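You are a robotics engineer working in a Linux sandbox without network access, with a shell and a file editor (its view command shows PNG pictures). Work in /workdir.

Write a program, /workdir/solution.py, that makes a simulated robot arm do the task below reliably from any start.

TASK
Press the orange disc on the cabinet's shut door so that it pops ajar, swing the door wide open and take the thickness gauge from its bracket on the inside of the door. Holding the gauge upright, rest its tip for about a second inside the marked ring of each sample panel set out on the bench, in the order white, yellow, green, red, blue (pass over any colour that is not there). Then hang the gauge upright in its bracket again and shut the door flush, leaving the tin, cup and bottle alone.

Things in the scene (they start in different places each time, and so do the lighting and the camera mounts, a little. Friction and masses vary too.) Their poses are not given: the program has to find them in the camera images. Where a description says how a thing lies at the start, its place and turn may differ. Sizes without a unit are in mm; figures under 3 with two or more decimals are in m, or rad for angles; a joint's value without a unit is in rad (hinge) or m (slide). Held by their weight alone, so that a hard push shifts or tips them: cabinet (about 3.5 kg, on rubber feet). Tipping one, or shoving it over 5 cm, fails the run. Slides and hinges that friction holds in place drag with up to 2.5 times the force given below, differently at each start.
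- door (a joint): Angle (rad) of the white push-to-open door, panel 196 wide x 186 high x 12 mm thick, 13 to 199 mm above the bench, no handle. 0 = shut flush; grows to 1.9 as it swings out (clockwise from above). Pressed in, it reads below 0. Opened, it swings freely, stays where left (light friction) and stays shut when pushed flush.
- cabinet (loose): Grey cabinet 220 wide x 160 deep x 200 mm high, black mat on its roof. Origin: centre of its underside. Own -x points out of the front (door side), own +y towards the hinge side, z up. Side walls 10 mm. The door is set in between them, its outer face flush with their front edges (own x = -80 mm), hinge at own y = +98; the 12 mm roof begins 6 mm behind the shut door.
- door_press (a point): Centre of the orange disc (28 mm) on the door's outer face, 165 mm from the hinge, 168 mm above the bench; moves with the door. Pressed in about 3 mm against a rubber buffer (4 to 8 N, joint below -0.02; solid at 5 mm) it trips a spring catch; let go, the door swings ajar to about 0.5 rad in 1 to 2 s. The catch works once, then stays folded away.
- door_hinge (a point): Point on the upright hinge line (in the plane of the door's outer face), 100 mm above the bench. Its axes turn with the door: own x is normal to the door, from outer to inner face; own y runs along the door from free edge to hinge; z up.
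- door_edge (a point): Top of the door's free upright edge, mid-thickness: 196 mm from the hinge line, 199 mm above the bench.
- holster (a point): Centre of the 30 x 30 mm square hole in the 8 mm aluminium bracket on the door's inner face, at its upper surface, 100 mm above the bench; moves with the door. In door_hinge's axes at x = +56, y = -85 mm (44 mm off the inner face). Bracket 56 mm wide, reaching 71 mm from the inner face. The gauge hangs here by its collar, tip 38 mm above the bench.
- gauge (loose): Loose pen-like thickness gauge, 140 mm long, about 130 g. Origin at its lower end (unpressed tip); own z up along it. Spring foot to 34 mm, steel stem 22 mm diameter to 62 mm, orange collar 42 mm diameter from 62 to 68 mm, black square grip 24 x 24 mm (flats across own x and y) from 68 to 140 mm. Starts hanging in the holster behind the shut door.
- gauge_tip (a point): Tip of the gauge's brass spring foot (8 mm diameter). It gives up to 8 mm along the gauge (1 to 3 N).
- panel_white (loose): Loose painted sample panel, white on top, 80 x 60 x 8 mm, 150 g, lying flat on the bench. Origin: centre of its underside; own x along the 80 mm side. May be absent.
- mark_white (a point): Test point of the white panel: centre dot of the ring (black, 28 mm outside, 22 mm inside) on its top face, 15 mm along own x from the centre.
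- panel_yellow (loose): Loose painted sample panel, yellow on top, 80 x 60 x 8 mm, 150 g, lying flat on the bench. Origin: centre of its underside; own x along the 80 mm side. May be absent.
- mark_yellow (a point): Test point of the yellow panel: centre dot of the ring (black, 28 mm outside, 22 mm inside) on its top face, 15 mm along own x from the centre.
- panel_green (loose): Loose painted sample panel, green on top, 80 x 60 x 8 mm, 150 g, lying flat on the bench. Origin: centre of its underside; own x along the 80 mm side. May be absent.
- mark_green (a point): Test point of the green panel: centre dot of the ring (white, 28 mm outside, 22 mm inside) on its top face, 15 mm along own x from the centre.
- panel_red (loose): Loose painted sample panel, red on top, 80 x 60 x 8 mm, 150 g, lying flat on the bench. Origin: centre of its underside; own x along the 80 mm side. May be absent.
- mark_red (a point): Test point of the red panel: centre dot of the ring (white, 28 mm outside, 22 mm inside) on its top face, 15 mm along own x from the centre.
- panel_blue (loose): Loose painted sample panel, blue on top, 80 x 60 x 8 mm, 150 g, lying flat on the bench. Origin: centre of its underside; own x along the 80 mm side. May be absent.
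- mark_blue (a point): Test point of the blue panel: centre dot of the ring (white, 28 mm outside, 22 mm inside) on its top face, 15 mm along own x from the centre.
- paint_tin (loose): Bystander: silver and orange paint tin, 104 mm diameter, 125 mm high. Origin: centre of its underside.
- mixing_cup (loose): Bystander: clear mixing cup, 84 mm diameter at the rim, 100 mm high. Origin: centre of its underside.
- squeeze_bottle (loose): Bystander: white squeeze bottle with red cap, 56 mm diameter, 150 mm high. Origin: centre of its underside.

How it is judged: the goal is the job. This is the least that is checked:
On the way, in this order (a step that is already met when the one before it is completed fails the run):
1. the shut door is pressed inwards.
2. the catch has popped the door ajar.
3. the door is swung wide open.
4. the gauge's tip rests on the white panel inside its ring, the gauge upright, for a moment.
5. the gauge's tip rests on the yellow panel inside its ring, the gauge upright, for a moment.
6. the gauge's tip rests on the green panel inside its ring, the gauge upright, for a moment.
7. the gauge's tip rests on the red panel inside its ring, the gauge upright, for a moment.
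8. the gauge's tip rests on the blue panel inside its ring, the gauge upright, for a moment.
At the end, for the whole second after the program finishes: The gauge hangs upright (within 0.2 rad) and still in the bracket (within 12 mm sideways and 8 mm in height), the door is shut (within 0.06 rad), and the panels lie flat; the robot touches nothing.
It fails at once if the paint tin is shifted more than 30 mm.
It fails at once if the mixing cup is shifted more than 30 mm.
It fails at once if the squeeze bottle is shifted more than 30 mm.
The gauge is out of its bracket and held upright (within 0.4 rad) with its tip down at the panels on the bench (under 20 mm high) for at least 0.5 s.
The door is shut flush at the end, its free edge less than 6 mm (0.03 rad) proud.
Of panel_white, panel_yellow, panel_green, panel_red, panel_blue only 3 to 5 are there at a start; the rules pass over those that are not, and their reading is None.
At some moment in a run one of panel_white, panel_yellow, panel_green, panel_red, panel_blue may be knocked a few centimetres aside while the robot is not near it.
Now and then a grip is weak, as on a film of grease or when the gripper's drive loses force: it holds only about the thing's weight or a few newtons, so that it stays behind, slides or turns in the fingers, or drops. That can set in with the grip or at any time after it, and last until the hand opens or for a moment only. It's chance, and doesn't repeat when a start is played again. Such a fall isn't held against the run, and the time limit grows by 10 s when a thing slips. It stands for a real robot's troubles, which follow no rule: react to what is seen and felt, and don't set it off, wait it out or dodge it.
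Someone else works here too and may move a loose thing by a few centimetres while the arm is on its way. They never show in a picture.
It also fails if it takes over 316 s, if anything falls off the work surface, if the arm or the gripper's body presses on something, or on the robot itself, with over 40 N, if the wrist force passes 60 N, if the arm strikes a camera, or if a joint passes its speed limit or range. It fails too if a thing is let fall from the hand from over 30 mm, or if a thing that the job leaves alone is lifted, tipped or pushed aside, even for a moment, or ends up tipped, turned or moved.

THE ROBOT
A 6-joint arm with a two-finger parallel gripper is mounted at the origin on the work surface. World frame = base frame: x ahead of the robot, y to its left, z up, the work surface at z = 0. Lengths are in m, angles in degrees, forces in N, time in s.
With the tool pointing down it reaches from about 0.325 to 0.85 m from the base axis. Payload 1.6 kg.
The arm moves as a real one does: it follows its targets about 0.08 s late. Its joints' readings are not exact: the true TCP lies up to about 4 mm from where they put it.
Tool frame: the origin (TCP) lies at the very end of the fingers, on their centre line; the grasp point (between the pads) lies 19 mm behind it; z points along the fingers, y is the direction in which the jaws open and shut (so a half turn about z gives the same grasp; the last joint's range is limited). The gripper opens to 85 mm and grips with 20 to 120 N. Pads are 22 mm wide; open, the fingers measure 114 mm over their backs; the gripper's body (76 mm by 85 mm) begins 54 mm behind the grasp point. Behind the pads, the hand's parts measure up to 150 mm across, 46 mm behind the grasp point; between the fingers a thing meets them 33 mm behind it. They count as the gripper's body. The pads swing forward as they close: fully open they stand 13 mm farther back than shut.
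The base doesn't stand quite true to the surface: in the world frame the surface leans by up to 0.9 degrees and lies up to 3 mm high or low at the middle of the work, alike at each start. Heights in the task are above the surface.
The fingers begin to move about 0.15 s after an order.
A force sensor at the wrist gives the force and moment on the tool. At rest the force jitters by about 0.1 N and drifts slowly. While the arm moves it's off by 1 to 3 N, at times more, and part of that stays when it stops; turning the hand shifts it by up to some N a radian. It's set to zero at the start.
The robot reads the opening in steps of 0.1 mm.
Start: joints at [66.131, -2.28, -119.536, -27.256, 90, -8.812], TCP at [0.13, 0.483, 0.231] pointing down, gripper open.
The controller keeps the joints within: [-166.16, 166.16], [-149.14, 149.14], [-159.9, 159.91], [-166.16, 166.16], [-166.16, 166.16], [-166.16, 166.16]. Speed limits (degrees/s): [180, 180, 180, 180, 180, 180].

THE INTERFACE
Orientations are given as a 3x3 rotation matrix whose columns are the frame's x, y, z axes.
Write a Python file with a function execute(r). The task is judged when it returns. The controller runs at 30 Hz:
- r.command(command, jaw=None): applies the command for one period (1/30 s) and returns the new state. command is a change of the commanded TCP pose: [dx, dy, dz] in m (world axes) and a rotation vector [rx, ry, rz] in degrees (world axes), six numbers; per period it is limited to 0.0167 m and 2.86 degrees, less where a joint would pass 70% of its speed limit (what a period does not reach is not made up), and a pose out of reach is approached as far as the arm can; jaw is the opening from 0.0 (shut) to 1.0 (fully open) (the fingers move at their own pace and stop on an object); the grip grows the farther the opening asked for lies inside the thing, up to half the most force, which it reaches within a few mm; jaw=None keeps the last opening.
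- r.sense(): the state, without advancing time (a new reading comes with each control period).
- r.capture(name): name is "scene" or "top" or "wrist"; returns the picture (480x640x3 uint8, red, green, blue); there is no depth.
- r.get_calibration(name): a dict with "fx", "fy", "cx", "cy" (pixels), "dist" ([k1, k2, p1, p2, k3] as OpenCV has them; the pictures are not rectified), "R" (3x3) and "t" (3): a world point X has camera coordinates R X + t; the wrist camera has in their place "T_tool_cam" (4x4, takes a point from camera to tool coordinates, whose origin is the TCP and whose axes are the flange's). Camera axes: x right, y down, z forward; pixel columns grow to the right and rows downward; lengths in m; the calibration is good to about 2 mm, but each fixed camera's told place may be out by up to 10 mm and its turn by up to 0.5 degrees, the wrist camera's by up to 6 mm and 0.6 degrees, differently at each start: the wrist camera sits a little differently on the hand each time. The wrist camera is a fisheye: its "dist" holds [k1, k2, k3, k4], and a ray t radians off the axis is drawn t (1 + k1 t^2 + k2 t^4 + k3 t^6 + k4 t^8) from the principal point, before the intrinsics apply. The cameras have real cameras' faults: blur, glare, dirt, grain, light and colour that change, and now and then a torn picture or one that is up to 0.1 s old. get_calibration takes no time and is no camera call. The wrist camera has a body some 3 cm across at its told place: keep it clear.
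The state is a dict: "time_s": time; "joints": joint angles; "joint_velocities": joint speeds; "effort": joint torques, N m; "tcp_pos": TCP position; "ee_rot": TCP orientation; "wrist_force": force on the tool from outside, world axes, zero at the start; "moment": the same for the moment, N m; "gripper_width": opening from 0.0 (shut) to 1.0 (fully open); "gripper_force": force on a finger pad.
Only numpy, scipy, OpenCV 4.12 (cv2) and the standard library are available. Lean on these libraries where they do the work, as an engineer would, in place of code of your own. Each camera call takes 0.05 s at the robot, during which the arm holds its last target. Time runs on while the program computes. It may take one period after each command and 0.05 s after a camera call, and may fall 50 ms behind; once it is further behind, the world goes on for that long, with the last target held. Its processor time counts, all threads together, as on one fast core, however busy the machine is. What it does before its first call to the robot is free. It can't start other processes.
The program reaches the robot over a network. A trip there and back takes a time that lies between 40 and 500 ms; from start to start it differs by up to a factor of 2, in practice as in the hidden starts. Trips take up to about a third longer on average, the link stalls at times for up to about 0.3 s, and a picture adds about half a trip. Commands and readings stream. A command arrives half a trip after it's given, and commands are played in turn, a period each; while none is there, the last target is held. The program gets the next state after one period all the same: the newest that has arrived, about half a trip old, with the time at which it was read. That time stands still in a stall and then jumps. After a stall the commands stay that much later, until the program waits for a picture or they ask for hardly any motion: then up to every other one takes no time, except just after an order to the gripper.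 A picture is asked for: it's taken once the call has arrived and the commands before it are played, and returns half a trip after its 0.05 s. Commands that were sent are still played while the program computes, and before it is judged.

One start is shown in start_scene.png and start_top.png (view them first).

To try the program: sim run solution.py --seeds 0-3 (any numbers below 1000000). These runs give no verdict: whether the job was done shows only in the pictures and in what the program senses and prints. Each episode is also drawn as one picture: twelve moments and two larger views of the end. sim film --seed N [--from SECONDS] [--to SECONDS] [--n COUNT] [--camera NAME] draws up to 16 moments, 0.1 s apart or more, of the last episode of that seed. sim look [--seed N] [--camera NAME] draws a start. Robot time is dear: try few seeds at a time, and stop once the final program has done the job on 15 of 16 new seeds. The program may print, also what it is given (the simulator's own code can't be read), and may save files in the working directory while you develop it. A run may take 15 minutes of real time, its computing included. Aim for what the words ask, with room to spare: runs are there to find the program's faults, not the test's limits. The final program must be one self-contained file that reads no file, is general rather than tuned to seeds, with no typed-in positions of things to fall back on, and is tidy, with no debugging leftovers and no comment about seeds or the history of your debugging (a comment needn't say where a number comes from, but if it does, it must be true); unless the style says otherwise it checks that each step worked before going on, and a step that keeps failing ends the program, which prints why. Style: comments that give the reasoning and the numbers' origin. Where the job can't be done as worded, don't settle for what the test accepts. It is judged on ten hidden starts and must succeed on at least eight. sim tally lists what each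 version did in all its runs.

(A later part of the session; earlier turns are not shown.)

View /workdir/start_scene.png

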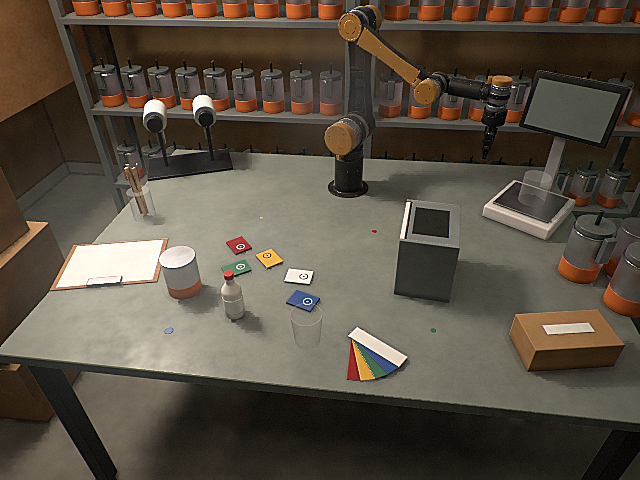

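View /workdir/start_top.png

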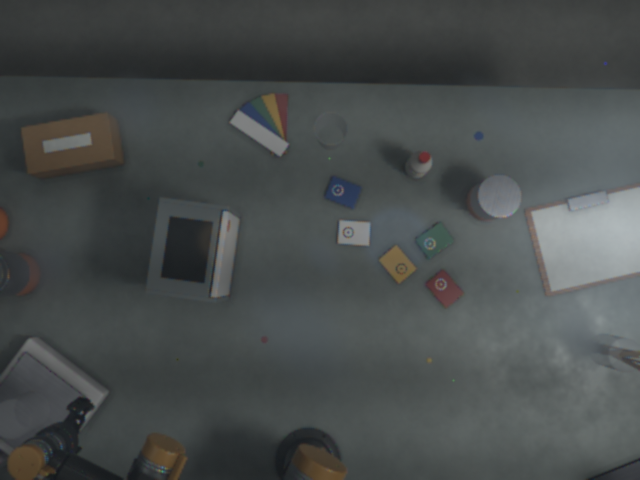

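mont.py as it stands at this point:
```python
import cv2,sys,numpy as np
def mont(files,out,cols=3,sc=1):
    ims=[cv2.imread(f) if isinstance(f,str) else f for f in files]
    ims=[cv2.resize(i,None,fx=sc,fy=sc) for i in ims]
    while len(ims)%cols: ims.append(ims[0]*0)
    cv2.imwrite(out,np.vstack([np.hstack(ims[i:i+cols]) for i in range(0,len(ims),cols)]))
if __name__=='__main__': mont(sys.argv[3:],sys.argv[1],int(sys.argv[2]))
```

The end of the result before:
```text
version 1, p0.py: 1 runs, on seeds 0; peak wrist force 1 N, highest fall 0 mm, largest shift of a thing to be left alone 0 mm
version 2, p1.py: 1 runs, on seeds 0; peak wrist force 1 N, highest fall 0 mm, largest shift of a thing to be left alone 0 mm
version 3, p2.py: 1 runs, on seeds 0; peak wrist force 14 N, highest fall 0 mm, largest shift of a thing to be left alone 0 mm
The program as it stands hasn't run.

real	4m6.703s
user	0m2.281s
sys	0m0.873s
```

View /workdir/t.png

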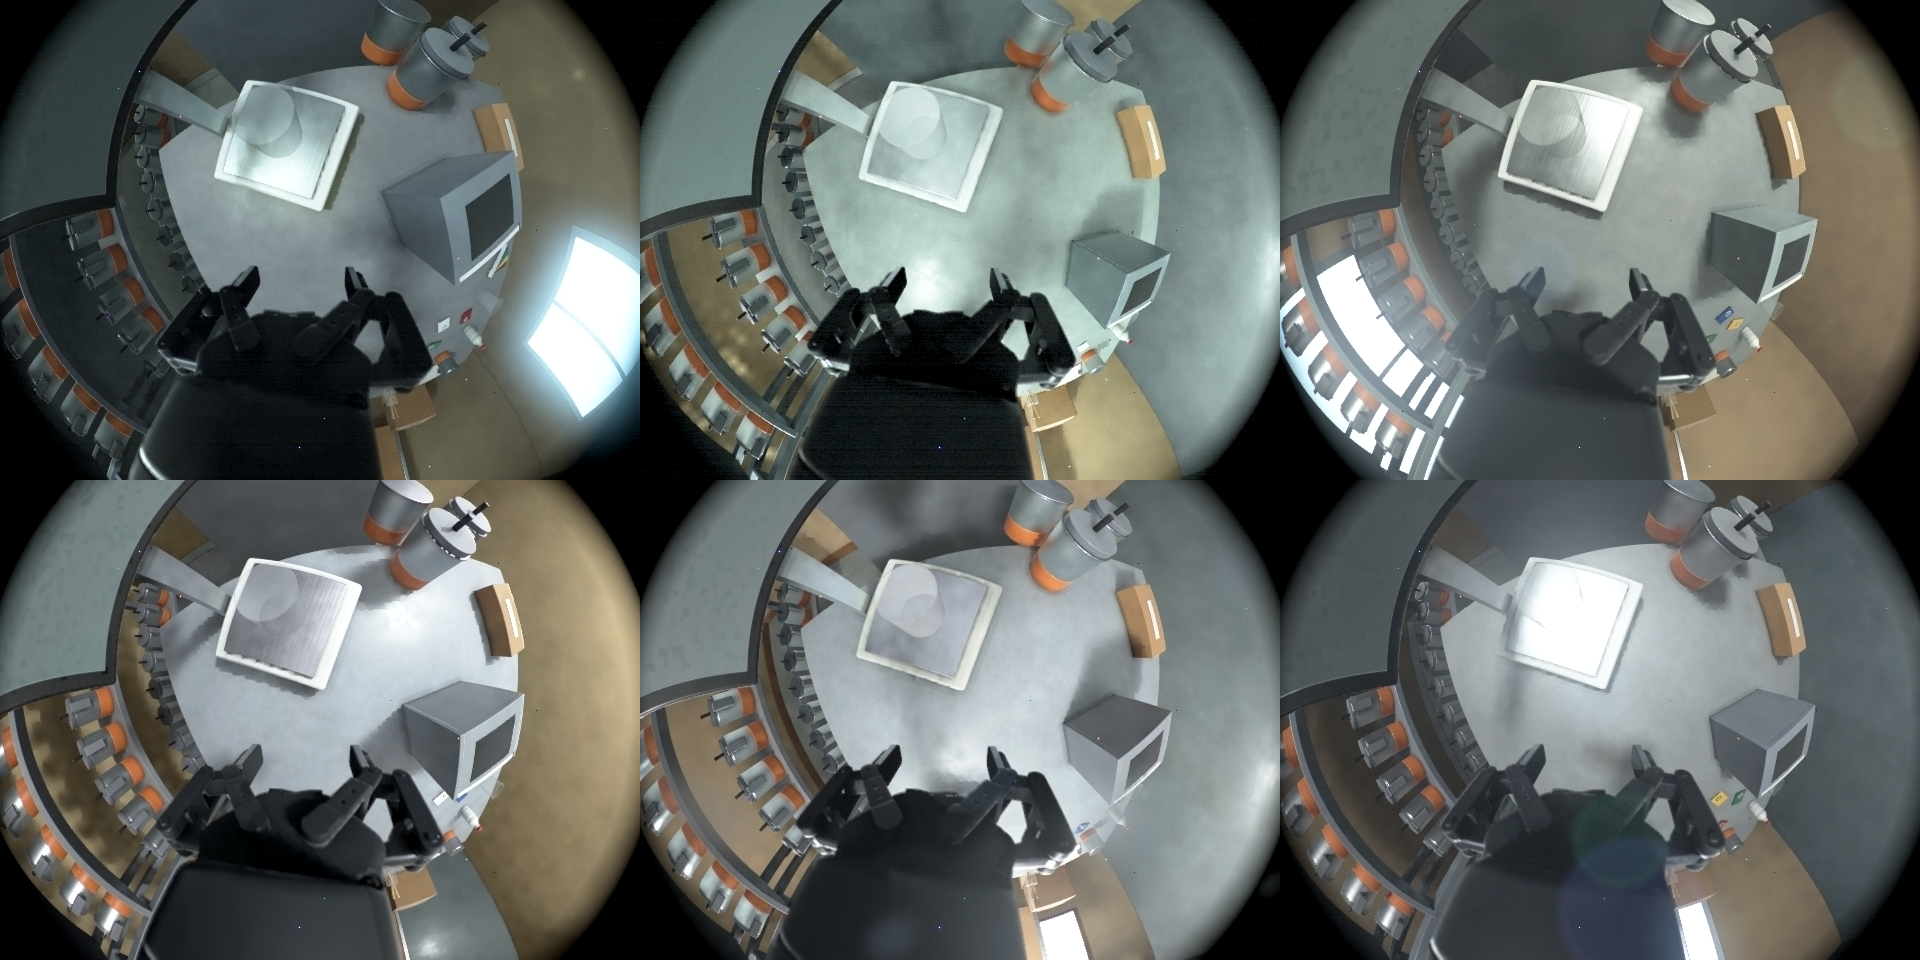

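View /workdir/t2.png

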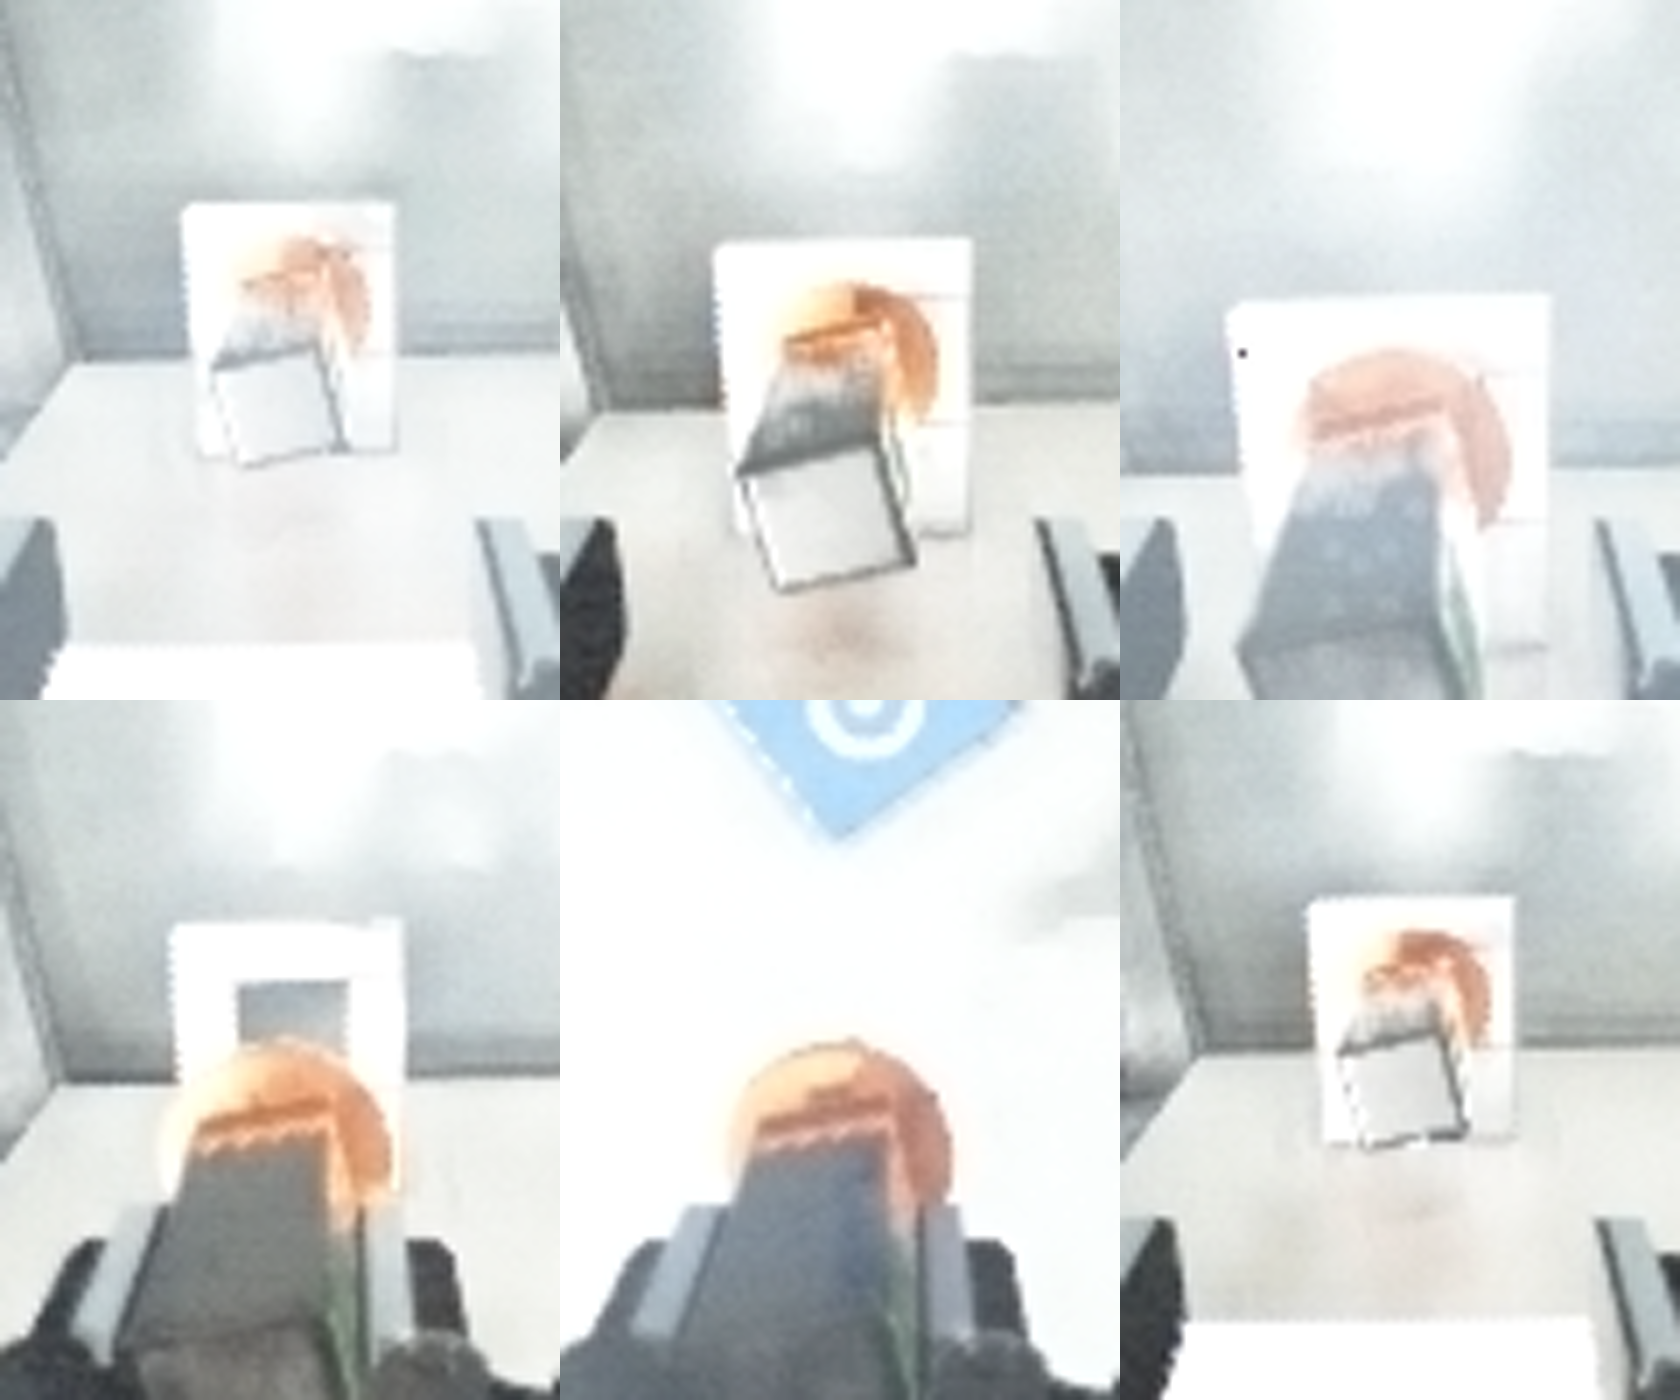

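```bash
cd /workdir; cat > v1.py <<'E'
import cv2
import numpy as np
from scipy.ndimage import map_coordinates, maximum_filter
from scipy.optimize import least_squares
from scipy.spatial.transform import Rotation

UP = np.array([0.0, 0.0, 1.0])

def rot(vector):
    return Rotation.from_rotvec(vector).as_matrix()

def rot_z(angle):
    return rot(UP * angle)

class View:
    def __init__(self, image, cal, tool=None, mount=np.zeros(6)):
        self.rgb = image.astype(np.float32)
        self.cal, self.tool, self.mount = cal, tool, mount

    def camera(self, mount=None):
        if self.tool is None:
            R = np.asarray(self.cal["R"]).T
            return -R @ self.cal["t"], R
        mount = self.mount if mount is None else mount
        (p, R), T = self.tool, np.asarray(self.cal["T_tool_cam"])
        return p + R @ (T[:3, 3] + mount[:3]), R @ rot(mount[3:]) @ T[:3, :3]

    def project(self, points, mount=None):
        c = self.cal
        p, R = self.camera(mount)
        X = (points - p) @ R
        if self.tool is None:
            uv = X[..., :2] / X[..., 2:]
        else:
            rho = np.hypot(X[..., 0], X[..., 1]) + 1e-12
            t = np.arctan2(rho, X[..., 2])
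            uv = X[..., :2] * (t * np.polyval([*c["dist"][::-1], 1], t * t) / rho)[..., None]
        return uv * [c["fx"], c["fy"]] + [c["cx"], c["cy"]]

    def plan(self, centre, half, step):
        ticks = np.arange(-round(half / step), round(half / step) + 1) * step
        x, y = np.meshgrid(ticks, ticks)
        grid = centre + np.dstack([x, y, 0 * x])
        uv = self.project(grid).astype(np.float32)
        return cv2.remap(self.rgb, uv, None, cv2.INTER_LINEAR, borderMode=cv2.BORDER_REPLICATE), grid

def correlate(image, template):
    pad = len(template) // 2
    padded = cv2.copyMakeBorder(image, pad, pad, pad, pad, cv2.BORDER_REPLICATE)
    return cv2.matchTemplate(padded, template.astype(np.float32), cv2.TM_CCOEFF_NORMED)

def own_grid(half, step, yaw=0.0):
    ticks = np.arange(-round(half / step), round(half / step) + 1) * step
    x, y = np.meshgrid(ticks, ticks)
    return x * np.cos(yaw) + y * np.sin(yaw), y * np.cos(yaw) - x * np.sin(yaw)

def search_cabinet(view, centre, half, yaws, door=0.0):
    step = 0.004
    image, grid = view.plan(centre, half, step)
    image = np.log(image.mean(2) + 10)
    best = (-1,)
    for yaw in yaws:
        x, y = own_grid(0.088, step, yaw)
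        template = -1.0 * ((abs(x) < 0.05) & (abs(y) < 0.07)) + door * ((abs(x + 0.074) < 0.006) & (abs(y) < 0.098))
        score = correlate(image, cv2.GaussianBlur(template, (0, 0), 0.8))
        at = np.unravel_index(score.argmax(), score.shape)
        if score[at] > best[0]:
            best = (score[at], grid[at], yaw)
    return best

def rings(view, centre, half, step):
    image, grid = view.plan(centre, half, step)
    grey = image.mean(2)
    r = np.hypot(*own_grid(0.018, step))
    template = cv2.GaussianBlur(1.0 * ((abs(r - 0.0125) < 0.0015)|(r<0.002)), (0, 0), 0.002 / step)
    score = correlate(grey, template)
    size = abs(score)
    out=[]
    for i,j in np.argwhere((size==maximum_filter(size,int(.04/step)))&(size>.35)):
        d=np.linalg.norm(grid-grid[i,j],axis=2)
        paint=np.median(image[(d>.018)&(d<.024)],0); bench=np.median(image[(d>.065)&(d<.11)],0)
        c=np.log((paint+5)/(bench+5))
        out.append((score[i,j],grid[i,j],c))
    return out
E
cat > a3.py <<'E'
from v1 import *
import pickle,time
np.set_printoptions(precision=2,suppress=True,linewidth=200)
cal,sh,log=pickle.load(open('d/p2.pkl','rb'))
for s in range(48):
    v=View(cv2.imread(f'tops/{s}.png')[...,::-1],cal['top'])
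    t=time.time();b=search_cabinet(v,np.array([.55,0,.2]),.56,np.arange(0,6.28,.1),.7)
    R=sorted(rings(v,np.array([.5,0,.008]),.55,.002),key=lambda a:-abs(a[0]))
    R=[a for a in R if .33<np.hypot(*a[1][:2])<.85]
    print(s,'%.2f'%b[0],b[1][:2],round(b[2],1),'|',*['%.2f%s'%(a[0],a[2]) for a in R[:6]],round(time.time()-t,1))
E
python a3.py
```

```text
0 0.90 [0.43 0.44] 1.4 | 0.90[-0.41 -0.21 -0.33] -0.86[ 0.41  0.24 -0.39] 0.83[-0.61 -0.36  0.04] 0.46[0.02 0.02 0.02] 0.45[0. 0. 0.] 0.44[0.01 0.01 0.01] 2.6
1 0.95 [0.44 0.45] 1.8 | -0.92[0.54 0.55 0.52] 0.89[-0.41 -0.18  0.15] 0.88[ 0.09 -0.52 -0.51] 0.84[-0.27  0.02 -0.14] 0.51[-0.    0.    0.01] 0.50[0.06 0.06 0.06] 2.1
2 0.93 [0.56 0.34] 1.5 | 0.89[-0.75 -0.5  -0.06] -0.87[0.57 0.56 0.54] -0.85[ 0.44  0.2  -0.49] 0.82[-0.55 -0.23 -0.42] 0.52[0.01 0.02 0.01] -0.50[0.02 0.03 0.04] 6.7
3 0.94 [0.5  0.32] 1.7 | -0.90[0.4  0.39 0.33] 0.87[-0.53 -0.24 -0.41] 0.86[-0.7  -0.43 -0.05] 0.83[ 0.08 -0.74 -0.79] 0.51[0.02 0.02 0.01] 0.47[0.01 0.01 0.01] 3.8
4 0.93 [0.51 0.4 ] 1.4 | 0.86[ 0.2  -0.7  -0.74] -0.84[0.34 0.31 0.26] -0.84[ 0.34  0.12 -0.5 ] 0.83[-0.39 -0.14 -0.31] 0.82[-0.59 -0.34  0.02] 0.51[0.02 0.03 0.02] 2.5
5 0.92 [0.48 0.44] 1.6 | 0.86[-0.42 -0.09 -0.26] -0.84[ 0.44  0.3  -0.37] 0.81[-0.63 -0.35  0.05] 0.49[0.01 0.01 0.01] 0.47[-0.02 -0.02 -0.02] 0.46[0.03 0.03 0.03] 2.8
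6 0.95 [0.5  0.32] 1.6 | -0.89[0.33 0.3  0.29] -0.89[ 0.38  0.17 -0.4 ] 0.87[-0.68 -0.48 -0.13] 0.83[ 0.04 -0.67 -0.66] 0.82[-0.52 -0.22 -0.4 ] -0.52[0.09 0.09 0.06] 5.2
7 0.95 [0.51 0.39] 1.5 | -0.89[ 0.36  0.17 -0.52] 0.87[-0.5  -0.22 -0.39] 0.86[-0.7  -0.42 -0.04] 0.50[0.03 0.03 0.03] 0.48[0.01 0.02 0.02] 0.47[0.03 0.02 0.03] 2.3
8 0.94 [0.55 0.3 ] 1.7 | -0.86[0.4  0.38 0.3 ] 0.85[-0.49 -0.21 -0.39] 0.85[-0.77 -0.49 -0.08] 0.83[ 0.16 -0.68 -0.71] 0.56[0.05 0.05 0.05] 0.50[0.06 0.06 0.06] 2.1
9 0.93 [0.55 0.29] 1.8 | -0.89[0.3  0.31 0.32] 0.89[ 0.11 -0.58 -0.6 ] 0.82[-0.55 -0.24 -0.33] -0.80[ 0.32  0.22 -0.33] 0.55[0.07 0.08 0.06] -0.52[0.   0.02 0.03] 5.6
10 0.95 [0.51 0.42] 1.5 | 0.86[-0.39 -0.14 -0.29] 0.84[-0.58 -0.32  0.04] 0.83[ 0.03 -0.64 -0.66] -0.83[ 0.4   0.26 -0.45] -0.56[0. 0. 0.] 0.51[0.06 0.07 0.07] 3.1
11 0.87 [0.54 0.24] 1.5 | 0.86[-0.54 -0.38 -0.42] 0.83[-0.56 -0.45 -0.15] -0.77[0.24 0.18 0.18] 0.50[0.11 0.08 0.1 ] 0.49[0.1  0.07 0.09] 0.49[0.15 0.14 0.16] 2.0
12 0.95 [0.46 0.32] 1.5 | 0.87[-0.58 -0.41 -0.08] 0.86[-0.41 -0.13 -0.28] 0.85[ 0.14 -0.79 -0.8 ] -0.85[0.45 0.41 0.38] -0.80[ 0.42  0.23 -0.4 ] 0.55[0.01 0.01 0.01] 3.5
13 0.90 [0.48 0.38] 4.7 | -0.90[0.34 0.31 0.28] -0.87[ 0.31  0.11 -0.39] 0.86[-0.6  -0.42 -0.06] 0.84[-0.43 -0.19 -0.33] 0.53[0.02 0.03 0.02] -0.52[-0.01 -0.02 -0.02] 5.4
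14 0.94 [0.49 0.46] 1.8 | 0.85[-0.53 -0.25 -0.38] -0.84[0.38 0.4  0.36] 0.84[-0.52 -0.33  0.01] 0.83[ 0.09 -0.39 -0.37] 0.51[0.1 0.1 0.1] -0.46[ 0.14 -0.03 -0.56] 2.1
15 0.94 [0.56 0.32] 1.4 | -0.88[0.47 0.46 0.48] -0.85[ 0.47  0.31 -0.18] 0.81[ 0.22 -0.49 -0.47] 0.54[0.04 0.04 0.03] 0.49[0.03 0.03 0.02] 0.48[0.02 0.02 0.02] 3.5
16 0.95 [0.51 0.4 ] 1.6 | -0.93[0.44 0.4  0.41] -0.87[ 0.39  0.17 -0.4 ] 0.83[-0.49 -0.33  0.04] 0.80[-0.55 -0.27 -0.42] 0.50[-0.03 -0.02 -0.03] 0.50[-0.03 -0.03 -0.03] 5.3
17 0.94 [0.56 0.33] 1.6 | -0.90[0.45 0.44 0.43] 0.86[-0.74 -0.49 -0.11] 0.85[-0.59 -0.3  -0.44] -0.85[ 0.39  0.2  -0.39] 0.83[ 0.08 -0.31 -0.28] 0.50[0.04 0.03 0.03] 2.1
18 0.95 [0.51 0.32] 1.5 | -0.93[0.4  0.4  0.41] 0.90[ 0.13 -0.55 -0.51] 0.88[-0.4  -0.13 -0.27] -0.87[ 0.43  0.34 -0.25] 0.47[-0.01 -0.01 -0.01] 0.45[0.01 0.02 0.02] 2.9
19 0.95 [0.56 0.38] 1.5 | -0.87[0.42 0.38 0.38] 0.87[-0.32 -0.1  -0.22] 0.86[-0.45 -0.28  0.07] -0.75[0.46 0.33 0.1 ] 0.50[0.05 0.04 0.04] -0.49[-0.28 -0.24 -0.06] 2.5
20 0.89 [0.47 0.39] 1.7 | 0.80[ 0.14 -0.62 -0.62] 0.79[-0.63 -0.4  -0.07] -0.76[0.25 0.27 0.19] 0.56[0.15 0.16 0.16] -0.47[-0.24 -0.24 -0.24] 0.45[0.16 0.15 0.15] 2.2
21 0.94 [0.54 0.34] 1.5 | -0.91[0.38 0.37 0.35] 0.87[-0.49 -0.16 -0.35] 0.86[-0.67 -0.42  0.01] 0.81[ 0.  -0.8 -0.8] 0.54[0.02 0.02 0.03] 0.51[0.01 0.01 0.01] 3.2
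22 0.92 [0.53 0.33] 1.7 | -0.89[0.57 0.58 0.53] 0.82[-0.34 -0.02 -0.2 ] 0.82[-0.5  -0.37 -0.14] 0.52[-0.09 -0.09 -0.1 ] 0.47[0.1 0.1 0.1] 0.47[0.12 0.12 0.12] 2.2
23 0.95 [0.54 0.32] 1.5 | -0.87[0.37 0.33 0.33] 0.83[ 0.08 -0.59 -0.58] 0.82[-0.57 -0.35  0.03] -0.81[ 0.46  0.27 -0.34] -0.50[-0.02 -0.01 -0.01] 0.50[0.04 0.03 0.04] 3.0
24 0.93 [0.42 0.39] 1.6 | -0.88[0.53 0.51 0.47] -0.87[ 0.45  0.27 -0.4 ] 0.84[-0.52 -0.15 -0.36] 0.84[ 0.27 -0.61 -0.65] 0.84[-0.61 -0.31  0.11] 0.50[0.02 0.02 0.01] 3.0
25 0.92 [0.49 0.29] 1.6 | -0.86[0.36 0.34 0.35] 0.84[-0.63 -0.41 -0.06] 0.83[-0.45 -0.15 -0.3 ] 0.82[ 0.09 -0.5  -0.48] -0.51[0.03 0.03 0.04] 0.51[0.01 0.04 0.04] 5.7
26 0.96 [0.56 0.34] 1.7 | -0.90[0.42 0.41 0.36] 0.90[ 0.06 -0.59 -0.58] 0.83[-0.4  -0.09 -0.25] -0.82[ 0.41  0.17 -0.38] 0.52[0.02 0.03 0.03] 0.49[-0.01 -0.01 -0.01] 3.4
27 0.95 [0.55 0.43] 1.6 | -0.91[0.48 0.5  0.45] -0.88[ 0.47  0.31 -0.3 ] 0.85[-0.46 -0.25  0.06] -0.54[-0.23 -0.2  -0.02] 0.48[0.04 0.04 0.04] 0.47[0.06 0.06 0.06] 2.5
28 0.94 [0.48 0.29] 1.4 | -0.87[0.46 0.46 0.43] 0.87[-0.59 -0.37  0.01] 0.85[-0.45 -0.14 -0.29] 0.84[ 0.13 -0.62 -0.58] -0.51[ 0.21 -0.01 -0.57] -0.48[-0.13 -0.15 -0.24] 3.2
29 0.96 [0.41 0.44] 1.6 | -0.89[0.4  0.39 0.36] 0.87[ 0.19 -0.7  -0.76] 0.82[-0.77 -0.5  -0.08] -0.55[-0.   -0.01 -0.  ] 0.48[0.01 0.01 0.02] 0.47[0. 0. 0.] 3.3
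30 0.94 [0.47 0.34] 1.7 | -0.88[ 0.45  0.22 -0.36] -0.88[0.46 0.42 0.39] 0.82[-0.46 -0.29  0.05] 0.80[-0.46 -0.15 -0.28] 0.52[0.08 0.08 0.08] 0.47[-0.02 -0.02 -0.02] 2.9
31 0.95 [0.51 0.29] 1.6 | -0.87[0.46 0.48 0.43] 0.85[-0.42 -0.13 -0.29] 0.84[ 0.14 -0.68 -0.72] -0.76[ 0.48  0.34 -0.34] 0.51[-1.15 -1.13 -1.23] -0.50[0.03 0.04 0.04] 6.8
32 0.88 [0.47 0.49] 4.7 | -0.89[0.36 0.37 0.34] 0.88[ 0.16 -0.56 -0.58] -0.87[ 0.2   0.02 -0.63] 0.85[-0.46 -0.14 -0.3 ] 0.84[-0.58 -0.35 -0.06] 0.48[0.08 0.08 0.08] 2.1
33 0.95 [0.52 0.28] 1.5 | -0.91[0.53 0.53 0.52] -0.85[ 0.54  0.39 -0.28] 0.85[-0.38 -0.13 -0.25] 0.83[-0.5  -0.23  0.18] 0.50[0.02 0.02 0.02] 0.50[0.03 0.04 0.04] 2.2
34 0.94 [0.54 0.3 ] 1.7 | -0.89[0.44 0.45 0.44] 0.84[-0.52 -0.23 -0.39] 0.83[-0.62 -0.38 -0.03] 0.51[0.03 0.03 0.03] 0.49[0.01 0.01 0.02] -0.48[-0.4  -0.21 -0.36] 2.9
35 0.96 [0.42 0.36] 1.8 | -0.92[ 0.43  0.22 -0.37] 0.90[-0.63 -0.43 -0.06] 0.86[-0.37 -0.11 -0.24] 0.85[ 0.07 -0.7  -0.67] -0.49[0.01 0.02 0.02] 0.49[-1.13 -1.18 -1.17] 2.7
36 0.95 [0.57 0.33] 1.6 | -0.84[ 0.47  0.23 -0.36] 0.84[ 0.32 -0.52 -0.52] 0.77[-0.56 -0.33  0.07] 0.51[0.02 0.02 0.02] 0.50[0.37 0.16 0.06] -0.49[0.   0.01 0.01] 3.2
37 0.93 [0.46 0.26] 4.9 | -0.89[0.15 0.15 0.14] -0.87[ 0.19  0.12 -0.42] 0.86[ 0.09 -0.49 -0.48] 0.83[-0.56 -0.36 -0.04] 0.50[-0.   -0.01 -0.01] 0.49[0.02 0.02 0.01] 4.4
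38 0.93 [0.57 0.28] 1.7 | 0.85[ 0.12 -0.8  -0.8 ] 0.85[-0.42 -0.12 -0.28] -0.81[ 0.44  0.22 -0.43] 0.80[-0.57 -0.32  0.11] -0.48[0.01 0.01 0.01] 0.47[0.02 0.02 0.02] 3.4
39 0.95 [0.57 0.32] 1.6 | -0.84[0.48 0.43 0.43] 0.82[-0.14 -0.06 -0.08] -0.81[ 0.45  0.22 -0.26] 0.50[-0.02 -0.02 -0.02] 0.49[ 0.    0.   -0.01] 0.46[0.04 0.04 0.04] 2.8
40 0.92 [0.41 0.34] 1.5 | -0.90[0.41 0.38 0.39] 0.88[ 0.1  -0.63 -0.6 ] -0.86[ 0.42  0.2  -0.32] 0.85[-0.51 -0.34  0.01] 0.83[-0.44 -0.15 -0.3 ] 0.53[0. 0. 0.] 3.1
41 0.95 [0.53 0.36] 1.8 | -0.89[ 0.32  0.14 -0.34] 0.87[-0.52 -0.35 -0.09] -0.87[0.33 0.35 0.34] 0.86[-0.49 -0.22 -0.37] 0.53[0.05 0.05 0.05] 0.51[0.04 0.05 0.06] 1.9
42 0.95 [0.55 0.39] 1.7 | -0.92[0.39 0.36 0.32] 0.89[-0.   -0.7  -0.69] 0.85[-0.69 -0.47 -0.11] 0.83[-0.44 -0.12 -0.29] -0.80[ 0.41  0.18 -0.43] 0.49[0.02 0.02 0.02] 3.2
43 0.94 [0.52 0.37] 1.8 | 0.89[-0.46 -0.22  0.21] 0.84[-0.15  0.1  -0.03] -0.83[ 0.46  0.31 -0.35] -0.83[0.5  0.52 0.51] 0.82[ 0.18 -0.77 -0.82] -0.47[-0.14 -0.14 -0.14] 1.8
44 0.94 [0.47 0.3 ] 1.9 | 0.87[ 0.09 -0.64 -0.66] 0.87[-0.61 -0.35  0.07] -0.85[0.4  0.37 0.34] -0.55[ 0.  0. -0.] -0.49[0.01 0.01 0.01] -0.48[-0.01 -0.01 -0.01] 3.3
45 0.94 [0.49 0.34] 1.8 | -0.94[0.53 0.5  0.5 ] 0.87[ 0.15 -0.47 -0.48] -0.87[ 0.44  0.24 -0.36] 0.87[-0.41 -0.19 -0.32] 0.81[-0.62 -0.44 -0.05] 0.47[0.09 0.09 0.09] 2.3
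46 0.95 [0.5  0.35] 1.7 | 0.92[-0.05 -0.74 -0.75] -0.88[0.46 0.47 0.43] -0.87[ 0.36  0.17 -0.54] 0.85[-0.64 -0.31 -0.5 ] 0.84[-0.81 -0.52 -0.15] -0.46[-0.08 -0.08 -0.08] 2.3
47 0.94 [0.55 0.38] 1.5 | -0.91[0.45 0.44 0.42] 0.86[-0.47 -0.12 -0.31] 0.85[ 0.18 -0.66 -0.67] -0.84[ 0.37  0.17 -0.38] -0.51[-0.02 -0.    0.01] 0.49[-0.02 -0.02 -0.01] 2.9
```

```bash
cd /workdir; python - <<'E'
import pickle,cv2,numpy as np
from mont import mont
np.set_printoptions(precision=2,suppress=True,linewidth=200)
cal,sh,log=pickle.load(open('d/p2.pkl','rb'))
for s in log[::4]:
    if 9.2<s['time_s']<12.8: print(round(s['time_s'],2),(s['tcp_pos']-s['cp'])*1000,s['wrist_force'])
ims=[cv2.resize(cv2.imread(f'tops/{s}.png')[180:380,20:250],(640,560),interpolation=cv2.INTER_CUBIC) for s in (13,32,37)]
for tag,box in (('p1',(240,230)),('p0',(235,200)),('g1',(385,160))):
    im=[s[2] for s in sh if s[0]==tag and s[1]=='scene'][0]
    ims.append(cv2.resize(im[box[1]:box[1]+70,box[0]:box[0]+80,::-1],(640,560),interpolation=cv2.INTER_CUBIC))
mont(ims,'t.png',3)
E
sim film --seed 0 --from 56 --to 58 --n 1; sim film --seed 0 --from 70 --to 75 --n 4 --camera closeup
```

View /workdir/t.png

View /workdir/pics/film_3_0.png

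```text
9.35 [ 0.12 -0.66 -0.03] [-0.15 -0.31  0.93]
9.45 [ 0.13 -0.76 -0.02] [-0.26 -0.24  0.91]
9.6 [ 0.19 -0.86 -0.07] [-1.05 -1.34  1.5 ]
9.75 [ 0.26 -1.13 -0.1 ] [-2.56 -2.37  1.91]
9.87 [ 0.28 -1.26 -0.12] [-3.35 -2.94  2.18]
10.0 [ 0.31 -1.3  -0.13] [-3.86 -3.4   2.49]
10.14 [ 0.34 -1.32 -0.15] [-4.51 -3.65  2.71]
10.26 [ 0.32 -1.38 -0.17] [-4.78 -4.27  2.88]
10.41 [ 0.34 -1.37 -0.17] [-5.14 -4.87  3.2 ]
10.53 [ 0.35 -1.48 -0.17] [-5.33 -5.35  3.38]
10.68 [ 0.36 -1.49 -0.2 ] [-5.76 -5.9   3.81]
10.78 [ 0.35 -1.61 -0.22] [-6.19 -6.53  3.97]
10.93 [ 0.37 -1.61 -0.21] [-6.46 -7.08  4.12]
11.07 [ 0.38 -1.66 -0.23] [-7.17 -7.56  4.37]
11.21 [ 0.39 -1.7  -0.23] [-7.6  -8.21  4.69]
11.33 [ 0.43 -1.62 -0.25] [-8.37 -9.31  5.22]
11.48 [ 0.48 -1.27 -0.27] [ -8.94 -10.01   5.5 ]
11.61 [ 0.54 -0.71 -0.46] [ -9.28 -10.45   5.82]
11.72 [ 1.4   6.8  -4.63] [ -9.14 -10.35   5.83]
11.88 [  3.05  21.44 -12.93] [-7.08 -6.64  0.68]
12.01 [  4.42  34.29 -18.76] [-0.65 -0.9   0.54]
12.12 [  5.12  45.73 -24.54] [0.13 0.   0.59]
12.28 [  5.38  45.45 -24.11] [-0.34  0.6   0.7 ]
12.41 [  5.24  42.02 -22.03] [-0.78  0.45  0.74]
12.53 [  4.6   34.63 -17.8 ] [-0.41  0.88  1.43]
12.65 [  3.4   22.11 -11.22] [-0.14 -0.1   1.47]
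picture: /workdir/pics/part_0_0.png
refused: cameras: scene, top, wrist
```

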